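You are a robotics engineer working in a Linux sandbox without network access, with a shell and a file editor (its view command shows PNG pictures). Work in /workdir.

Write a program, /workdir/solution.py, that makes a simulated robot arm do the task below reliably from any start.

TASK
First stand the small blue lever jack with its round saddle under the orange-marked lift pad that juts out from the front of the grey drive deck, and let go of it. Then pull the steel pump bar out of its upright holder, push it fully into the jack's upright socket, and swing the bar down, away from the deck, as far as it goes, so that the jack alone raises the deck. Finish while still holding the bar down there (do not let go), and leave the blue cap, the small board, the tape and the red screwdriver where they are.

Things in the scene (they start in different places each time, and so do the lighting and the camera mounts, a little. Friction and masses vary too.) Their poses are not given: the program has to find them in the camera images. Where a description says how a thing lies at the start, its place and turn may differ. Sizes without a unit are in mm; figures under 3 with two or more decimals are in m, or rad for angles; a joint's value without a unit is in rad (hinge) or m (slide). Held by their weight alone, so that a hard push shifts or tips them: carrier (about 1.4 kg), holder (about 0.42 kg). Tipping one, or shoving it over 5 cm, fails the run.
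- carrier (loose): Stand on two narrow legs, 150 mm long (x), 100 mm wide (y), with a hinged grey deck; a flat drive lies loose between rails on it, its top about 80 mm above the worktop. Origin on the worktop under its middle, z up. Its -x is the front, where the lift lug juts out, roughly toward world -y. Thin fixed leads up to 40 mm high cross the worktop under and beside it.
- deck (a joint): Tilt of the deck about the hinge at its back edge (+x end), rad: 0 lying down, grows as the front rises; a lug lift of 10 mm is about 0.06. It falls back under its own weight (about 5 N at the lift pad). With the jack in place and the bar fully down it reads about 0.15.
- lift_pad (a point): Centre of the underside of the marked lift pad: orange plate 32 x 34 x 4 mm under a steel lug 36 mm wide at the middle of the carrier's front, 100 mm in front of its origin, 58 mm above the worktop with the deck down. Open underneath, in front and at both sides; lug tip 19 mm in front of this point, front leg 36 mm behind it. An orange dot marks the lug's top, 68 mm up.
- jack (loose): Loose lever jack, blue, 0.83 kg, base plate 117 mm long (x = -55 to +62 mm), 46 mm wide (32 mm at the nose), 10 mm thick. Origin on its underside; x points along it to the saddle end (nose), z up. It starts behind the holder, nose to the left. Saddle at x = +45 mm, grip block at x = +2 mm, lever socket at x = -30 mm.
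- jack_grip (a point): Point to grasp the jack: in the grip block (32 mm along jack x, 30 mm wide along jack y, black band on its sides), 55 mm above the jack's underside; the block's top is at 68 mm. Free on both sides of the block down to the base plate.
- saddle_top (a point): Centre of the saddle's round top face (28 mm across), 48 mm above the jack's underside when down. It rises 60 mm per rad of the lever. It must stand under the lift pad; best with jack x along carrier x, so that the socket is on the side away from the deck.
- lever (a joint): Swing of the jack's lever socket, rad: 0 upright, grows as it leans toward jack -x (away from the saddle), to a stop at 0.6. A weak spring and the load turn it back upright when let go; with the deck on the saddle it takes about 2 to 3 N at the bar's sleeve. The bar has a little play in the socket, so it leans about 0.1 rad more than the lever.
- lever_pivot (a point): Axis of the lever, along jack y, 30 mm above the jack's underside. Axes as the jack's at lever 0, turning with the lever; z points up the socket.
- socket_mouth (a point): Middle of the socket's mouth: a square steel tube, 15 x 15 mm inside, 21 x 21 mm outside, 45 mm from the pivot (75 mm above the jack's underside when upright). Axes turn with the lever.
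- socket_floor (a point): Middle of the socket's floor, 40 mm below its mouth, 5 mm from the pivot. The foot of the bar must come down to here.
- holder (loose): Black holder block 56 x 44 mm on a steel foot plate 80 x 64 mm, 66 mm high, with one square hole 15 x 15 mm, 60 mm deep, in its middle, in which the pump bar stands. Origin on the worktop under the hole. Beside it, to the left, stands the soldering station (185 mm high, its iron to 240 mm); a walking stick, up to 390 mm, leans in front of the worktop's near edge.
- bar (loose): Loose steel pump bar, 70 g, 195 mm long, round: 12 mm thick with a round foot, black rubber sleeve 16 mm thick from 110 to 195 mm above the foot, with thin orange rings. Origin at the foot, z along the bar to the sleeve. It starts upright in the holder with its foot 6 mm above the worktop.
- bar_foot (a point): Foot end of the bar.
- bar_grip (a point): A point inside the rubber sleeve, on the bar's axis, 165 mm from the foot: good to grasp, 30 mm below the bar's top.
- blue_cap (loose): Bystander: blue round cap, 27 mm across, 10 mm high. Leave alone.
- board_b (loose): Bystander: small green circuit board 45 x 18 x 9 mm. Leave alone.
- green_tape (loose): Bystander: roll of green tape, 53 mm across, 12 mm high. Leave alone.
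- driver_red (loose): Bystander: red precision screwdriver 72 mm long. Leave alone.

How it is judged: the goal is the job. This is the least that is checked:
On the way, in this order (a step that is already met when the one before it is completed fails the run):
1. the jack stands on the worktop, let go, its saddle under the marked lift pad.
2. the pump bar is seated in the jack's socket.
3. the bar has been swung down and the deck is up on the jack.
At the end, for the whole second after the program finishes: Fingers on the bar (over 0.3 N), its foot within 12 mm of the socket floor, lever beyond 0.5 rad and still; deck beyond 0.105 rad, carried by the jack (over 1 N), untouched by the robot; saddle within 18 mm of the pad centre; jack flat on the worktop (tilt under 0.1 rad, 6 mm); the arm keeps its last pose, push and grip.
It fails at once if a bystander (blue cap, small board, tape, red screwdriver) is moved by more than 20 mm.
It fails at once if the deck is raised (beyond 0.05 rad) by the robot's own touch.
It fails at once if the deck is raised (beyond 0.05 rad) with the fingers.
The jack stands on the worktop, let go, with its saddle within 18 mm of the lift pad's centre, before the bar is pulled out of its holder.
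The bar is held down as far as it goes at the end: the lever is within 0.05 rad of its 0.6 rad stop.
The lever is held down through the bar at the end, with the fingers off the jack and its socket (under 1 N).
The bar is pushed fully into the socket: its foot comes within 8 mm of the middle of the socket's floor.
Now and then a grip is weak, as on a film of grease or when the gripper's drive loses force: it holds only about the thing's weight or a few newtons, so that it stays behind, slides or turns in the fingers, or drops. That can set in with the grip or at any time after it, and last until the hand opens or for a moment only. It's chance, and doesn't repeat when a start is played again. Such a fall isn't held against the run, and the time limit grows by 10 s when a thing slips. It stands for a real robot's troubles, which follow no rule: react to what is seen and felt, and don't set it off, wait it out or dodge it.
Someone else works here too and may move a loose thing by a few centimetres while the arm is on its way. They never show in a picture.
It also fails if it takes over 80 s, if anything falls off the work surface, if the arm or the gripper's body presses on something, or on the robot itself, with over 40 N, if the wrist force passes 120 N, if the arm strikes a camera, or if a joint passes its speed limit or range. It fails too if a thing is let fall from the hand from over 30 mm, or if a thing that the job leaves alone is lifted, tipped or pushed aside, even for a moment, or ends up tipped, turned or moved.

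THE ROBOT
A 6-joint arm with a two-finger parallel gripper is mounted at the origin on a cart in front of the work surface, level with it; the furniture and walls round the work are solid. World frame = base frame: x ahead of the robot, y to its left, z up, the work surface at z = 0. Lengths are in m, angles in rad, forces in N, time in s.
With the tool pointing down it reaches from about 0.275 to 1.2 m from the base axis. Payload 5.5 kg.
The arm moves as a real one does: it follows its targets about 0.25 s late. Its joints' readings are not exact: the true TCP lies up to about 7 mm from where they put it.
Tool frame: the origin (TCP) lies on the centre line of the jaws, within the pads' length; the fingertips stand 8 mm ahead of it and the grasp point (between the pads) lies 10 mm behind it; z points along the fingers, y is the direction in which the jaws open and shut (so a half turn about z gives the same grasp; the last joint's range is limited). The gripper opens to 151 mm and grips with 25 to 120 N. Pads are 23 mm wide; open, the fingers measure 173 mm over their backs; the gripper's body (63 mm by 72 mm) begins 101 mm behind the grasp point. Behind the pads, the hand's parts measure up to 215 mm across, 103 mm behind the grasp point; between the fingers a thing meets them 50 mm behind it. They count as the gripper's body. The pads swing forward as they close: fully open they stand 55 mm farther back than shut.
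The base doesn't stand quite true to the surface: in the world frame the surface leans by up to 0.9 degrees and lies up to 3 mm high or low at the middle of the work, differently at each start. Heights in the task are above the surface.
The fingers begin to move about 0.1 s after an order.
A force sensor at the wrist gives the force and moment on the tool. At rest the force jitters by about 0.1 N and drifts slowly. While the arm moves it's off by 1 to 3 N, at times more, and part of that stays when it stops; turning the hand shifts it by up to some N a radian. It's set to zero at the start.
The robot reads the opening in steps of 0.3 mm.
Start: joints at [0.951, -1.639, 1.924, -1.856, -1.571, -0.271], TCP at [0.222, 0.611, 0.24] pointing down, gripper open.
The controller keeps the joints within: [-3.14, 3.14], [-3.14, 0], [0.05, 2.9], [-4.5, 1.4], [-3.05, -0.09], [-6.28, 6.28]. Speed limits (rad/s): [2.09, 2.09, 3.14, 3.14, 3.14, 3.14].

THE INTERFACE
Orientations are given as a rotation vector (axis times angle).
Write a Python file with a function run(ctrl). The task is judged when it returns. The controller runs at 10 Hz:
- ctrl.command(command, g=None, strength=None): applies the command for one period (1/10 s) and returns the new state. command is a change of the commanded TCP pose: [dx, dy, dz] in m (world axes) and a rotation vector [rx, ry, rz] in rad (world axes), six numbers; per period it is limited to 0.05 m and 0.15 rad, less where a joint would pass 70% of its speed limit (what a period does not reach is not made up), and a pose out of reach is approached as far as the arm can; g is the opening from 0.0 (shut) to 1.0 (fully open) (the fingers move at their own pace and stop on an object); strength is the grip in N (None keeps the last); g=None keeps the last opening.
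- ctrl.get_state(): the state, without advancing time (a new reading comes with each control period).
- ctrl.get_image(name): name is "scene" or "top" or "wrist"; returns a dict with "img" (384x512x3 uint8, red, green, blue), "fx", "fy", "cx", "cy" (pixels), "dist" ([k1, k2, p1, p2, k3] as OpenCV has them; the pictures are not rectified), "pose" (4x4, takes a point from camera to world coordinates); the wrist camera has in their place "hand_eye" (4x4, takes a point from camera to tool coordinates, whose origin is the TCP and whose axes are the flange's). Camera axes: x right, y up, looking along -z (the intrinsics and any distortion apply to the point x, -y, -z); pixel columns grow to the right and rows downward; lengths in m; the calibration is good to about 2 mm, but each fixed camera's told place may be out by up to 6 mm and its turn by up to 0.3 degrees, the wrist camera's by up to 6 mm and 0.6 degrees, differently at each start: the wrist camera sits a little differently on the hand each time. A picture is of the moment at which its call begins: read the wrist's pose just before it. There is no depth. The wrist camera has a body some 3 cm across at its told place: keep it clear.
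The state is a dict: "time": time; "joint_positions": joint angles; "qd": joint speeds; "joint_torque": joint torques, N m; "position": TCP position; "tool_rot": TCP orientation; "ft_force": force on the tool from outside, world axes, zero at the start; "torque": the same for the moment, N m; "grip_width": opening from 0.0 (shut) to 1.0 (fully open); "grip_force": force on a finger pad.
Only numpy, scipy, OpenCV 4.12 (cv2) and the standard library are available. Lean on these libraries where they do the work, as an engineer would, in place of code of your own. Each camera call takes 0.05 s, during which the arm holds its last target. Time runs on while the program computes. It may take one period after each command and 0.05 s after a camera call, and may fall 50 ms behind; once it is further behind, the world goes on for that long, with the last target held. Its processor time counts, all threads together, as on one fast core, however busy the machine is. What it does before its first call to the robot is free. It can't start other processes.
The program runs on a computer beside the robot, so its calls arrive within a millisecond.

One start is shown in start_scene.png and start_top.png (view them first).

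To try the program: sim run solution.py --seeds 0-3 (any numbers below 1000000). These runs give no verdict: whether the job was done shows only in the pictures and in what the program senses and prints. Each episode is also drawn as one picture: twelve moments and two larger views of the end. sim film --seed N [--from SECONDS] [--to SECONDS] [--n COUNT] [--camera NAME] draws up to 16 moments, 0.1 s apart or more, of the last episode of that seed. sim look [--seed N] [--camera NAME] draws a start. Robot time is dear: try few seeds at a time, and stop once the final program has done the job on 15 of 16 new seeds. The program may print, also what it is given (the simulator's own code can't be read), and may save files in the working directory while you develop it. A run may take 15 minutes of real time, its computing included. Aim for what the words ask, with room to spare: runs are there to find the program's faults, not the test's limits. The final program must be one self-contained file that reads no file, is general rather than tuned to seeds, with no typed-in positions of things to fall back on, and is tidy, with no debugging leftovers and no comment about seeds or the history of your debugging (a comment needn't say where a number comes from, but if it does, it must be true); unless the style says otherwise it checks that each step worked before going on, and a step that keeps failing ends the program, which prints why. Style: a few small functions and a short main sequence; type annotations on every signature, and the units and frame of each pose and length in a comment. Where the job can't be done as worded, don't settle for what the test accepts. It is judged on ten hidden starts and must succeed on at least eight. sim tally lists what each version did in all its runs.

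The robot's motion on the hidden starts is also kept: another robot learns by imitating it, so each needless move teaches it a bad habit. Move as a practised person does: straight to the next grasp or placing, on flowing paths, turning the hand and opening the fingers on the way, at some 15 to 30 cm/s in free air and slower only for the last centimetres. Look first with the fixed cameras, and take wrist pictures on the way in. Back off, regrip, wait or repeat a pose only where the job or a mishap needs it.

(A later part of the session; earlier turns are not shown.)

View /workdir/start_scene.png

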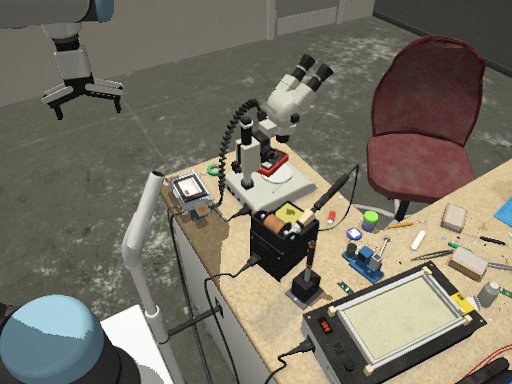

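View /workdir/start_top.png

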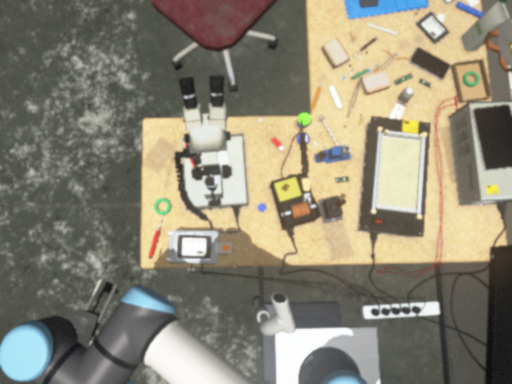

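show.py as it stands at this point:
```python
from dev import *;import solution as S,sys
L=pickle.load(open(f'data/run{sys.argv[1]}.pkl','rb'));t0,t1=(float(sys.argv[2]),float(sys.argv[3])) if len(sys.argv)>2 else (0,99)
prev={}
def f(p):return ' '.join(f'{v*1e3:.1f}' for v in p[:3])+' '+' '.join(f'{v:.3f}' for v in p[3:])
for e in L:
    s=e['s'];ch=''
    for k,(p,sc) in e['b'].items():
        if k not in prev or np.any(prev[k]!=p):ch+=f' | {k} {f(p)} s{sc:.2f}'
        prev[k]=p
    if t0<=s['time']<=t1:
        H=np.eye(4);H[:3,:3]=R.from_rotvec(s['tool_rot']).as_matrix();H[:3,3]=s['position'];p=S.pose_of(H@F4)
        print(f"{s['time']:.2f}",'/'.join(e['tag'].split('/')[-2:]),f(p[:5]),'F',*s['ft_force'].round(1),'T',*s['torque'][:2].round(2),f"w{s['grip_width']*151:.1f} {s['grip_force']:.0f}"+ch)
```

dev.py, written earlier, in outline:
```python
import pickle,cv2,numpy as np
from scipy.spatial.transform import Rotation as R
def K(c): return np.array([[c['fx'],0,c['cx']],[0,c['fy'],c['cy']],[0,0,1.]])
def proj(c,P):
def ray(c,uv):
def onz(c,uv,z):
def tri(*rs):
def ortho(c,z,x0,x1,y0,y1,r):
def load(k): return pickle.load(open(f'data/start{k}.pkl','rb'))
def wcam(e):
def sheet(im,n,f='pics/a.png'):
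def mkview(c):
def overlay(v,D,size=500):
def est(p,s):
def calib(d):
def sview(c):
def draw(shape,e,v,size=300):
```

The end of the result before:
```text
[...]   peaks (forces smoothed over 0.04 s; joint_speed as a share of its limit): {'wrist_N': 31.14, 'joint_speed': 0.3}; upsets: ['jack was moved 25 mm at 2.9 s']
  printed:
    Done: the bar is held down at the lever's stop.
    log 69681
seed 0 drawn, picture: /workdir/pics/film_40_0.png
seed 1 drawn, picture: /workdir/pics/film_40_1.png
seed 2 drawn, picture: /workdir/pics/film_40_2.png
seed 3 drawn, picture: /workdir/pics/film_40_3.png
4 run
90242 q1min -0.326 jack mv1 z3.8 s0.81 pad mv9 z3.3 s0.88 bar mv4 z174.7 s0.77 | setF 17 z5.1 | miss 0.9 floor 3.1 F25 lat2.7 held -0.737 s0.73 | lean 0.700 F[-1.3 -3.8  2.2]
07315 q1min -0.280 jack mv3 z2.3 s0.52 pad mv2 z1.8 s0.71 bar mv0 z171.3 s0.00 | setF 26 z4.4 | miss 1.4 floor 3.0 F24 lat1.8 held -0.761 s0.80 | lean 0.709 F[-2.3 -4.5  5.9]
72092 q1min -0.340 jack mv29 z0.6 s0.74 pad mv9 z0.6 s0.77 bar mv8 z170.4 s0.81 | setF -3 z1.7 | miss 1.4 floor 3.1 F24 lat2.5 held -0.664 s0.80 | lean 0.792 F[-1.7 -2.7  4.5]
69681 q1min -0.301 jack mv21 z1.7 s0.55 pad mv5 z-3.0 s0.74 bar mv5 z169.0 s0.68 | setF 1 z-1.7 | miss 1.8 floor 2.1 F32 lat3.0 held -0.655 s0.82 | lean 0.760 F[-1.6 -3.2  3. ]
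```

```bash
cd /workdir; python3 show.py 90242 12 99 | cut -c1-170; for k in 07315 72092 69681; do python3 show.py $k 12 99 | grep -E "bar [0-9]|close" | cut -c1-170; python3 show.py $k 12 99 | grep "swing " | cut -c1-170; done
cat > ws.py <<'E'
from dev import *;import sys
ims=[]
for a in sys.argv[1:]:
    k,ts=a.split(':');L=pickle.load(open(f'data/run{k}.pkl','rb'))
    ims+=[min([e for e in L if 'wrist' in e],key=lambda e:abs(e['s']['time']-float(t)))['wrist']['img'] for t in ts.split(',')]
sheet(ims,3)
E
python3 ws.py 07315:4,4.7,13,13.6,14.5,16 90242:13.5,15,17
```

View /workdir/pics/a.png

```text
12.00 pick_bar/glide 421.0 149.9 264.5 1.345 0.361 F 0.3 -0.9 -0.8 T 1.09 -0.22 w50.0 0
12.10 pick_bar/glide 429.7 126.6 265.2 1.344 0.436 F -0.2 0.5 -0.6 T 1.3 -0.28 w50.0 0
12.20 pick_bar/glide 438.5 102.7 263.4 1.344 0.508 F 0.1 -0.9 1.8 T 1.51 -0.35 w50.0 0
12.30 pick_bar/glide 446.7 78.7 259.4 1.344 0.577 F -0.4 0.8 -0.6 T 1.68 -0.42 w50.0 0
12.45 pick_bar/glide 455.8 46.4 250.4 1.345 0.658 F -1.9 0.7 0.8 T 1.91 -0.48 w50.0 0 | bar 452.1 -47.8 173.8 1.347 -0.001 -0.001 s0.73
12.55 pick_bar/glide 459.8 28.4 242.8 1.346 0.692 F 0.0 1.7 1.0 T 1.95 -0.53 w50.0 0
12.70 pick_bar/glide 461.3 5.4 227.6 1.347 0.718 F -0.4 -1.5 -0.5 T 2.03 -0.49 w50.0 0 | bar 452.4 -47.6 173.9 1.347 -0.001 -0.001 s0.79
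12.80 pick_bar/glide 460.6 -6.3 217.6 1.347 0.726 F -0.6 0.4 -0.6 T 2.04 -0.51 w50.0 0
12.95 pick_bar/glide 458.3 -20.5 203.5 1.347 0.731 F -0.3 -1.2 0.0 T 2.05 -0.48 w50.0 0 | bar 452.6 -47.5 174.2 1.347 -0.002 -0.001 s0.79
13.05 pick_bar/glide 457.1 -27.5 196.2 1.347 0.732 F 0.0 -0.7 -0.3 T 2.06 -0.48 w50.0 0
13.20 pick_bar/glide 455.3 -36.0 187.0 1.347 0.733 F -0.4 -0.1 0.1 T 2.06 -0.47 w50.0 0 | bar 452.9 -47.3 174.6 1.347 -0.003 -0.001 s0.78
13.30 pick_bar/glide 454.4 -40.6 181.9 1.347 0.733 F 0.4 -0.3 -0.9 T 2.06 -0.48 w50.0 0
13.45 pick_bar/glide 452.9 -47.1 174.6 1.347 0.733 F -0.8 0.8 0.3 T 2.08 -0.46 w50.0 0 | bar 453.1 -47.3 174.7 1.347 -0.004 -0.002 s0.77
13.55 pick_bar/arrive 452.3 -50.1 171.3 1.347 0.733 F -0.6 0.5 -0.6 T 2.07 -0.48 w50.0 0
13.65 pick_bar/arrive 452.0 -51.9 169.3 1.347 0.733 F -0.6 -0.5 -0.9 T 2.06 -0.48 w50.0 0
13.75 pick_bar/close 451.8 -52.9 168.3 1.347 0.733 F -0.1 -0.1 -0.5 T 2.06 -0.49 w50.0 0
13.85 pick_bar/close 451.7 -53.4 167.8 1.347 0.733 F -0.2 -0.1 -0.4 T 2.06 -0.48 w35.8 0
13.95 pick_bar/close 451.7 -53.7 167.6 1.347 0.733 F -0.5 0.1 -0.3 T 2.07 -0.47 w19.6 0
14.05 pick_bar/close 451.9 -53.8 167.7 1.347 0.733 F -0.7 1.0 4.0 T 1.26 0.01 w12.0 80
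14.20 insert_bar/glide 451.8 -53.9 167.9 1.347 0.733 F -0.0 0.7 0.3 T 2.02 -0.48 w12.0 80 | held 0.1 -0.0 9.7 0.000 -0.735 0.000 s0.72
14.30 insert_bar/glide 451.5 -53.8 170.5 1.347 0.733 F -0.4 0.4 -2.1 T 2.36 -0.52 w12.0 80
14.45 insert_bar/glide 451.6 -53.8 181.8 1.347 0.733 F -0.3 0.1 -2.7 T 2.33 -0.54 w12.0 80 | held 0.1 -0.1 9.6 -0.000 -0.735 -0.000 s0.71
14.55 insert_bar/glide 451.7 -53.8 194.0 1.348 0.733 F 0.1 -0.1 -3.1 T 2.4 -0.54 w12.0 80
14.70 insert_bar/glide 452.0 -53.8 220.8 1.347 0.733 F 0.5 0.2 -2.4 T 2.28 -0.63 w12.0 80 | held 0.1 -0.1 9.6 -0.000 -0.735 -0.000 s0.78
14.80 insert_bar/glide 448.2 -53.7 239.5 1.347 0.733 F 1.6 -0.2 0.6 T 2.13 -0.77 w12.0 80
14.95 insert_bar/glide 430.1 -52.2 260.5 1.347 0.734 F -0.6 -2.1 -0.3 T 1.89 -0.51 w12.0 80 | held 0.1 -0.1 9.6 -0.000 -0.736 -0.000 s0.79
15.05 insert_bar/glide 416.3 -43.7 267.0 1.347 0.734 F -1.6 -2.8 0.6 T 1.91 -0.42 w12.0 80
15.20 insert_bar/glide 400.6 -19.3 270.9 1.347 0.734 F -0.5 -1.4 -1.0 T 2.1 -0.41 w12.0 80 | held 0.1 -0.1 9.5 -0.000 -0.737 -0.000 s0.81
15.30 insert_bar/glide 394.6 0.6 271.9 1.348 0.734 F -1.6 -1.2 -1.6 T 2.1 -0.45 w12.0 80
15.45 insert_bar/glide 389.8 34.4 272.7 1.348 0.734 F 0.2 0.8 -0.2 T 2.23 -0.47 w12.0 80 | held 0.1 -0.1 9.5 -0.000 -0.737 -0.000 s0.78
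15.55 insert_bar/glide 388.1 56.3 272.9 1.348 0.734 F -0.8 -1.8 -1.8 T 2.2 -0.49 w12.0 80
15.70 insert_bar/glide 387.0 88.7 273.0 1.348 0.735 F -0.0 0.2 -0.7 T 2.26 -0.5 w12.0 80 | held 0.1 -0.1 9.4 -0.000 -0.737 -0.000 s0.79
15.80 insert_bar/glide 386.5 108.1 272.8 1.348 0.736 F 0.1 0.7 -1.0 T 2.26 -0.51 w12.0 80
15.95 insert_bar/glide 386.1 134.4 272.2 1.348 0.736 F -0.1 0.8 -1.4 T 2.29 -0.51 w12.0 80 | held 0.1 -0.1 9.4 -0.000 -0.737 -0.000 s0.77
16.05 insert_bar/glide 385.8 148.7 271.5 1.348 0.737 F -0.0 -0.8 -0.9 T 2.28 -0.5 w12.0 80
16.20 insert_bar/glide 385.5 166.2 270.1 1.348 0.737 F -0.3 -0.3 -1.8 T 2.3 -0.51 w12.0 80 | held 0.1 -0.1 9.4 0.000 -0.738 -0.000 s0.79
16.30 insert_bar/glide 385.4 174.6 269.0 1.347 0.737 F -0.2 -0.4 -1.0 T 2.28 -0.5 w12.0 80
16.45 insert_bar/glide 385.2 182.9 265.5 1.347 0.737 F -0.7 -0.1 -1.0 T 2.28 -0.52 w12.0 80 | held 0.1 -0.2 9.3 0.000 -0.738 -0.000 s0.75
16.55 insert_bar/glide 385.2 185.7 262.1 1.347 0.737 F -0.3 0.5 -1.0 T 2.27 -0.53 w12.0 80
16.70 insert_bar/glide 385.1 187.4 255.6 1.347 0.738 F -0.9 0.6 -1.2 T 2.27 -0.51 w12.0 80 | held 0.1 -0.2 9.3 0.000 -0.738 -0.000 s0.71
16.80 insert_bar/glide 385.1 187.9 251.3 1.347 0.738 F 0.1 0.3 -1.4 T 2.29 -0.53 w12.0 80
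16.95 insert_bar/arrive 385.0 188.2 246.5 1.347 0.738 F -0.1 -0.7 -1.5 T 2.28 -0.53 w12.0 80 | held 0.1 -0.2 9.3 0.000 -0.737 -0.000 s0.73
17.05 insert_bar/feel_down 385.0 188.2 244.9 1.347 0.738 F 0.0 -0.5 -0.6 T 2.24 -0.52 w12.0 80
17.15 insert_bar/feel_down 385.0 188.3 243.1 1.347 0.738 F -0.5 0.2 -0.4 T 2.25 -0.51 w12.0 80
17.25 insert_bar/feel_down 385.0 188.3 240.9 1.347 0.737 F -0.6 -0.3 -0.8 T 2.25 -0.5 w12.0 80
17.35 insert_bar/feel_down 385.0 188.3 238.3 1.347 0.738 F -0.3 -0.4 -1.4 T 2.25 -0.51 w12.0 80
17.45 insert_bar/feel_down 385.0 188.3 235.3 1.347 0.737 F -0.7 -0.7 -1.3 T 2.12 -0.48 w12.0 80
17.55 insert_bar/feel_down 385.1 188.3 231.5 1.347 0.738 F -0.5 -0.3 -1.9 T 1.95 -0.44 w12.0 80
17.65 insert_bar/feel_down 385.1 188.3 226.7 1.347 0.738 F -0.4 -0.2 -1.7 T 1.96 -0.45 w12.0 80
17.75 insert_bar/feel_down 385.1 188.3 221.2 1.347 0.738 F -0.9 -0.4 -1.0 T 1.99 -0.44 w12.0 80
17.85 insert_bar/feel_down 385.1 188.3 215.5 1.347 0.738 F -0.0 0.2 -1.2 T 1.99 -0.46 w12.0 80
17.95 insert_bar/feel_down 385.0 188.3 209.8 1.347 0.738 F -0.4 0.6 -0.4 T 2.05 -0.48 w12.0 80
18.05 insert_bar/feel_down 385.0 188.2 205.4 1.347 0.738 F -0.3 -0.4 -0.7 T 2.08 -0.48 w12.0 80
18.15 insert_bar/feel_down 385.0 188.2 202.5 1.347 0.738 F -1.0 -0.2 6.8 T 0.04 0.18 w12.0 81
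18.25 insert_bar/feel_down 385.7 188.1 201.6 1.347 0.738 F -2.7 -0.1 25.3 T -4.29 2.0 w12.0 83
18.35 swing/glide 385.7 188.0 201.8 1.347 0.736 F -1.9 0.4 18.1 T -2.5 1.41 w12.0 82
18.45 swing/glide 385.2 186.3 202.0 1.347 0.724 F -1.8 0.5 10.9 T -0.83 0.76 w12.0 81
18.55 swing/glide 384.2 182.0 201.9 1.347 0.693 F -0.9 0.2 4.7 T 0.65 -0.23 w12.0 81
18.70 swing/glide 382.0 172.8 201.1 1.347 0.630 F 0.3 -0.8 -0.7 T 1.47 -0.44 w12.0 80 | held 0.1 -0.2 9.3 0.000 -0.736 -0.000 s0.69
18.80 swing/glide 380.5 166.1 200.0 1.347 0.586 F 0.3 1.5 -0.1 T 1.57 -0.64 w12.0 80
18.90 swing/glide 378.7 158.3 198.4 1.347 0.536 F 1.2 0.1 -1.0 T 1.35 -0.78 w12.0 80
19.05 swing/glide 376.0 146.7 195.3 1.346 0.462 F 0.5 -1.0 -1.3 T 1.12 -0.74 w12.0 80 | held 0.0 -0.2 9.3 0.000 -0.736 -0.001 s0.71
19.15 swing/glide 374.4 139.7 192.9 1.346 0.415 F 0.3 0.1 0.4 T 1.23 -0.81 w12.0 80
19.25 swing/glide 372.6 132.0 189.9 1.346 0.363 F -0.3 0.6 0.4 T 0.9 -0.97 w12.0 80
19.40 swing/glide 370.0 121.0 184.8 1.346 0.288 F 1.2 -0.5 -1.3 T 0.52 -0.87 w12.0 81 | held -0.0 -0.2 9.3 -0.000 -0.735 -0.001 s0.72
19.50 swing/glide 368.5 114.6 181.3 1.346 0.243 F 1.5 -0.1 0.8 T 0.13 -0.84 w12.0 81
19.60 swing/glide 367.1 108.4 177.5 1.346 0.198 F 1.6 -0.5 0.3 T -0.25 -0.7 w12.0 81
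19.75 swing/glide 365.6 101.2 172.7 1.346 0.144 F -0.8 -2.1 1.7 T -0.64 -0.14 w12.0 81 | held -0.1 -0.2 9.2 -0.000 -0.733 -0.002 s0.70
19.85 raise_deck/swing 365.2 98.3 170.7 1.346 0.122 F -1.3 -2.6 1.4 T -0.9 0.22 w12.0 81
19.95 raise_deck/swing 364.8 96.4 169.2 1.347 0.106 F -1.5 -2.8 2.7 T -1.06 0.48 w12.0 81
20.05 raise_deck/swing 364.6 94.9 168.0 1.347 0.094 F -1.7 -2.5 2.2 T -1.17 0.63 w12.0 81
20.15 raise_deck/swing 364.3 93.5 166.9 1.347 0.083 F -1.5 -2.9 3.2 T -1.29 0.72 w12.0 81
20.25 raise_deck/swing 364.0 92.1 165.8 1.347 0.072 F -2.0 -2.8 2.7 T -1.41 0.79 w12.0 81
20.35 raise_deck/swing 363.7 90.9 164.8 1.347 0.062 F -2.2 -3.2 3.0 T -1.52 0.85 w12.0 81
20.45 raise_deck/swing 363.5 89.6 163.7 1.347 0.052 F -1.9 -2.9 2.8 T -1.58 0.84 w12.0 81
20.55 raise_deck/swing 363.2 88.4 162.6 1.347 0.042 F -1.5 -3.3 2.6 T -1.58 0.76 w12.0 81
20.65 raise_deck/swing 362.9 87.3 161.6 1.347 0.033 F -1.3 -3.8 2.2 T -1.69 0.7 w12.0 81
13.85 pick_bar/close 482.7 -53.6 165.0 1.350 0.754 F 0.6 0.9 -0.7 T 2.12 -0.5 w50.0 0
13.95 pick_bar/close 482.6 -54.1 164.5 1.350 0.754 F 0.1 0.8 -0.5 T 2.12 -0.49 w35.8 0
14.05 pick_bar/close 482.5 -54.4 164.2 1.350 0.754 F 0.3 0.7 -0.1 T 2.13 -0.49 w19.6 0
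14.15 pick_bar/close 482.7 -54.6 164.4 1.350 0.755 F -0.0 1.5 5.0 T 1.17 0.04 w11.7 80
19.95 raise_deck/swing 376.1 89.4 168.2 1.349 0.144 F -0.9 -1.8 5.1 T -0.75 0.51 w11.7 81
20.05 raise_deck/swing 375.8 87.6 166.9 1.349 0.129 F -2.0 -2.0 5.3 T -0.91 0.77 w11.7 81
20.15 raise_deck/swing 375.6 86.1 165.9 1.350 0.117 F -2.1 -1.8 5.8 T -1.0 0.88 w11.7 81
20.25 raise_deck/swing 375.3 84.8 164.8 1.350 0.107 F -1.7 -2.1 5.7 T -1.14 0.97 w11.7 82
20.35 raise_deck/swing 375.1 83.5 163.8 1.350 0.096 F -1.8 -2.6 5.6 T -1.26 1.05 w11.7 82
20.45 raise_deck/swing 374.8 82.2 162.8 1.350 0.086 F -1.5 -2.6 5.3 T -1.36 1.11 w11.7 82
20.55 raise_deck/swing 374.5 81.0 161.8 1.350 0.076 F -2.1 -3.3 6.7 T -1.47 1.16 w11.7 82
20.65 raise_deck/swing 374.3 79.8 160.7 1.350 0.066 F -2.4 -3.8 6.6 T -1.57 1.2 w11.7 82
20.75 raise_deck/swing 374.0 78.6 159.7 1.350 0.056 F -2.4 -3.6 6.4 T -1.59 1.1 w11.7 82
20.85 raise_deck/swing 373.8 77.5 158.8 1.350 0.047 F -2.3 -4.5 5.9 T -1.7 1.01 w11.7 82
13.07 pick_bar/glide 435.0 60.5 256.5 1.458 0.580 F 0.1 0.0 0.4 T 1.72 -0.15 w50.0 0 | bar 440.3 -39.9 170.1 1.459 0.000 -0.004 s0.72
13.32 pick_bar/glide 443.7 21.7 240.8 1.459 0.638 F 0.7 1.0 0.0 T 1.82 -0.24 w50.0 0 | bar 440.5 -39.1 170.0 1.459 -0.000 -0.006 s0.78
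13.57 pick_bar/glide 444.5 -2.0 217.0 1.459 0.651 F -0.2 -0.5 -1.0 T 1.89 -0.21 w50.0 0 | bar 440.3 -38.8 169.8 1.459 -0.001 -0.006 s0.76
13.82 pick_bar/glide 442.6 -20.2 194.0 1.459 0.653 F 0.1 -1.3 -0.6 T 1.91 -0.22 w50.0 0 | bar 440.3 -38.9 169.9 1.459 -0.002 -0.007 s0.76
14.07 pick_bar/glide 441.2 -32.2 178.5 1.459 0.654 F 0.6 -0.1 0.2 T 1.92 -0.21 w50.0 0 | bar 440.3 -39.0 170.1 1.459 -0.003 -0.007 s0.81
14.32 pick_bar/arrive 440.1 -41.3 166.9 1.459 0.654 F 0.5 0.4 -0.7 T 1.9 -0.21 w50.0 0 | bar 440.4 -39.0 170.4 1.459 -0.004 -0.008 s0.81
14.53 pick_bar/close 439.8 -44.1 163.3 1.459 0.654 F -0.2 -0.2 -0.4 T 1.91 -0.21 w50.0 0
14.62 pick_bar/close 439.7 -44.6 162.7 1.459 0.654 F 0.1 0.1 0.1 T 1.9 -0.22 w35.8 0
14.72 pick_bar/close 439.7 -44.9 162.4 1.459 0.654 F 0.3 0.0 0.1 T 1.9 -0.21 w19.6 0
14.82 pick_bar/close 439.9 -45.1 162.6 1.459 0.654 F -0.6 0.3 4.5 T 1.04 0.16 w12.3 80
20.62 raise_deck/swing 380.1 125.1 166.8 1.461 0.048 F -0.6 -0.4 1.2 T -0.4 0.12 w12.3 81
20.73 raise_deck/swing 380.0 123.2 165.4 1.461 0.033 F -0.3 -0.6 1.6 T -0.51 0.35 w12.3 81
20.82 raise_deck/swing 379.9 121.6 164.2 1.462 0.020 F -1.6 -1.1 2.2 T -0.63 0.47 w12.3 81
20.93 raise_deck/swing 379.8 120.2 163.1 1.462 0.009 F -1.3 -1.0 2.6 T -0.74 0.55 w12.3 81
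21.02 raise_deck/swing 379.7 118.9 162.1 1.462 -0.002 F -0.8 -0.2 2.7 T -0.83 0.62 w12.3 81
21.12 raise_deck/swing 379.5 117.6 161.1 1.462 -0.012 F -1.2 -1.3 2.4 T -0.92 0.65 w12.3 81
21.23 raise_deck/swing 379.3 116.3 160.0 1.462 -0.022 F -2.4 -1.1 2.6 T -0.99 0.71 w12.3 81
21.32 raise_deck/swing 379.2 115.1 158.9 1.462 -0.032 F -1.4 -1.2 2.6 T -1.08 0.75 w12.3 81
21.43 raise_deck/swing 379.1 113.8 157.8 1.462 -0.042 F -1.3 -1.8 2.6 T -1.17 0.77 w12.3 81
21.52 raise_deck/swing 379.0 112.6 156.8 1.462 -0.052 F -1.3 -1.9 2.6 T -1.25 0.79 w12.3 81
21.62 raise_deck/swing 378.9 111.4 155.7 1.462 -0.062 F -2.0 -2.0 2.8 T -1.34 0.81 w12.3 81
21.73 raise_deck/swing 378.7 110.2 154.6 1.462 -0.072 F -1.9 -2.6 3.4 T -1.42 0.82 w12.3 81
21.82 raise_deck/swing 378.6 109.0 153.5 1.462 -0.082 F -1.1 -3.2 2.7 T -1.47 0.83 w12.3 81
21.93 raise_deck/swing 378.5 107.8 152.3 1.462 -0.092 F -1.2 -3.0 3.2 T -1.56 0.85 w12.3 81
22.02 raise_deck/swing 378.3 106.6 151.2 1.462 -0.102 F -1.4 -3.9 3.5 T -1.65 0.89 w12.3 81
22.12 raise_deck/swing 378.2 105.5 150.0 1.462 -0.112 F -1.5 -2.8 3.8 T -1.61 0.9 w12.3 81
22.23 raise_deck/swing 378.1 104.4 148.9 1.462 -0.122 F -1.6 -2.1 3.8 T -1.4 0.91 w12.3 81
22.32 raise_deck/swing 378.0 103.4 147.8 1.462 -0.131 F -1.7 -2.7 4.5 T -1.38 0.92 w12.3 81
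12.34 pick_bar/glide 440.7 55.4 260.9 1.530 0.539 F -0.7 -0.7 0.4 T 1.57 -0.02 w50.0 0 | bar 450.9 -58.1 168.4 1.529 0.000 -0.007 s0.59
12.59 pick_bar/glide 450.7 7.9 241.0 1.529 0.618 F -0.3 0.3 -1.2 T 1.77 -0.09 w50.0 0 | bar 450.7 -57.9 168.5 1.529 0.000 -0.011 s0.57
12.84 pick_bar/glide 452.4 -22.6 212.6 1.529 0.641 F -0.7 -0.7 -0.7 T 1.88 -0.07 w50.0 0 | bar 450.9 -57.8 168.7 1.529 0.000 -0.014 s0.67
13.09 pick_bar/glide 451.8 -41.0 190.4 1.529 0.644 F -0.5 0.1 -0.5 T 1.9 -0.07 w50.0 0 | bar 451.1 -57.5 169.1 1.529 0.001 -0.016 s0.61
13.34 pick_bar/glide 451.4 -52.5 175.6 1.529 0.645 F -0.6 -0.2 0.6 T 1.89 -0.07 w50.0 0 | bar 451.3 -57.9 169.0 1.529 -0.001 -0.016 s0.66
13.59 pick_bar/arrive 451.1 -60.9 164.7 1.529 0.645 F -0.0 -0.7 -2.3 T 1.9 -0.07 w50.0 0 | bar 451.3 -58.0 169.0 1.529 -0.002 -0.017 s0.68
13.79 pick_bar/close 451.0 -63.2 161.9 1.529 0.645 F -0.4 -0.4 0.2 T 1.89 -0.07 w50.0 0
13.89 pick_bar/close 451.0 -63.5 161.4 1.529 0.645 F -0.2 -0.4 -0.4 T 1.89 -0.08 w35.8 0
13.99 pick_bar/close 451.0 -63.7 161.2 1.529 0.645 F -0.2 -0.1 -0.2 T 1.9 -0.07 w19.6 0
14.09 pick_bar/close 451.3 -63.9 161.4 1.529 0.645 F -0.6 0.9 3.8 T 1.32 0.01 w12.3 80
20.09 raise_deck/swing 397.1 120.5 163.0 1.533 0.039 F -1.6 -1.9 2.2 T -0.71 0.7 w12.3 81
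20.19 raise_deck/swing 397.1 118.5 161.6 1.533 0.024 F -1.9 -2.0 2.5 T -0.76 0.87 w12.3 81
20.29 raise_deck/swing 397.1 117.0 160.4 1.533 0.011 F -2.5 -1.5 2.1 T -0.84 0.98 w12.3 81
20.39 raise_deck/swing 397.1 115.5 159.3 1.533 -0.000 F -2.7 -2.1 2.5 T -0.94 1.04 w12.3 81
20.49 raise_deck/swing 397.1 114.2 158.3 1.533 -0.011 F -2.5 -2.0 3.1 T -1.01 1.08 w12.3 81
20.59 raise_deck/swing 397.0 112.9 157.2 1.533 -0.021 F -2.0 -1.7 2.7 T -1.07 1.12 w12.3 81
20.69 raise_deck/swing 397.0 111.6 156.2 1.533 -0.031 F -3.0 -2.6 2.9 T -1.15 1.16 w12.3 81
20.79 raise_deck/swing 396.9 110.4 155.1 1.533 -0.041 F -2.5 -2.8 2.5 T -1.23 1.17 w12.3 81
20.89 raise_deck/swing 396.9 109.1 154.0 1.533 -0.051 F -2.2 -2.5 3.6 T -1.31 1.19 w12.3 81
20.99 raise_deck/swing 396.8 107.9 152.9 1.533 -0.061 F -2.5 -2.2 3.1 T -1.38 1.2 w12.3 81
21.09 raise_deck/swing 396.8 106.7 151.8 1.533 -0.071 F -2.9 -3.0 3.0 T -1.46 1.21 w12.3 81
21.19 raise_deck/swing 396.8 105.4 150.7 1.533 -0.081 F -2.2 -2.5 3.4 T -1.54 1.22 w12.3 81
21.29 raise_deck/swing 396.7 104.2 149.6 1.533 -0.091 F -2.8 -3.1 3.8 T -1.62 1.23 w12.3 81
21.39 raise_deck/swing 396.7 103.0 148.5 1.533 -0.101 F -2.3 -2.6 3.4 T -1.57 0.99 w12.3 81
21.49 raise_deck/swing 396.7 102.0 147.4 1.533 -0.110 F -1.6 -3.2 3.0 T -1.72 0.93 w12.3 81
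```

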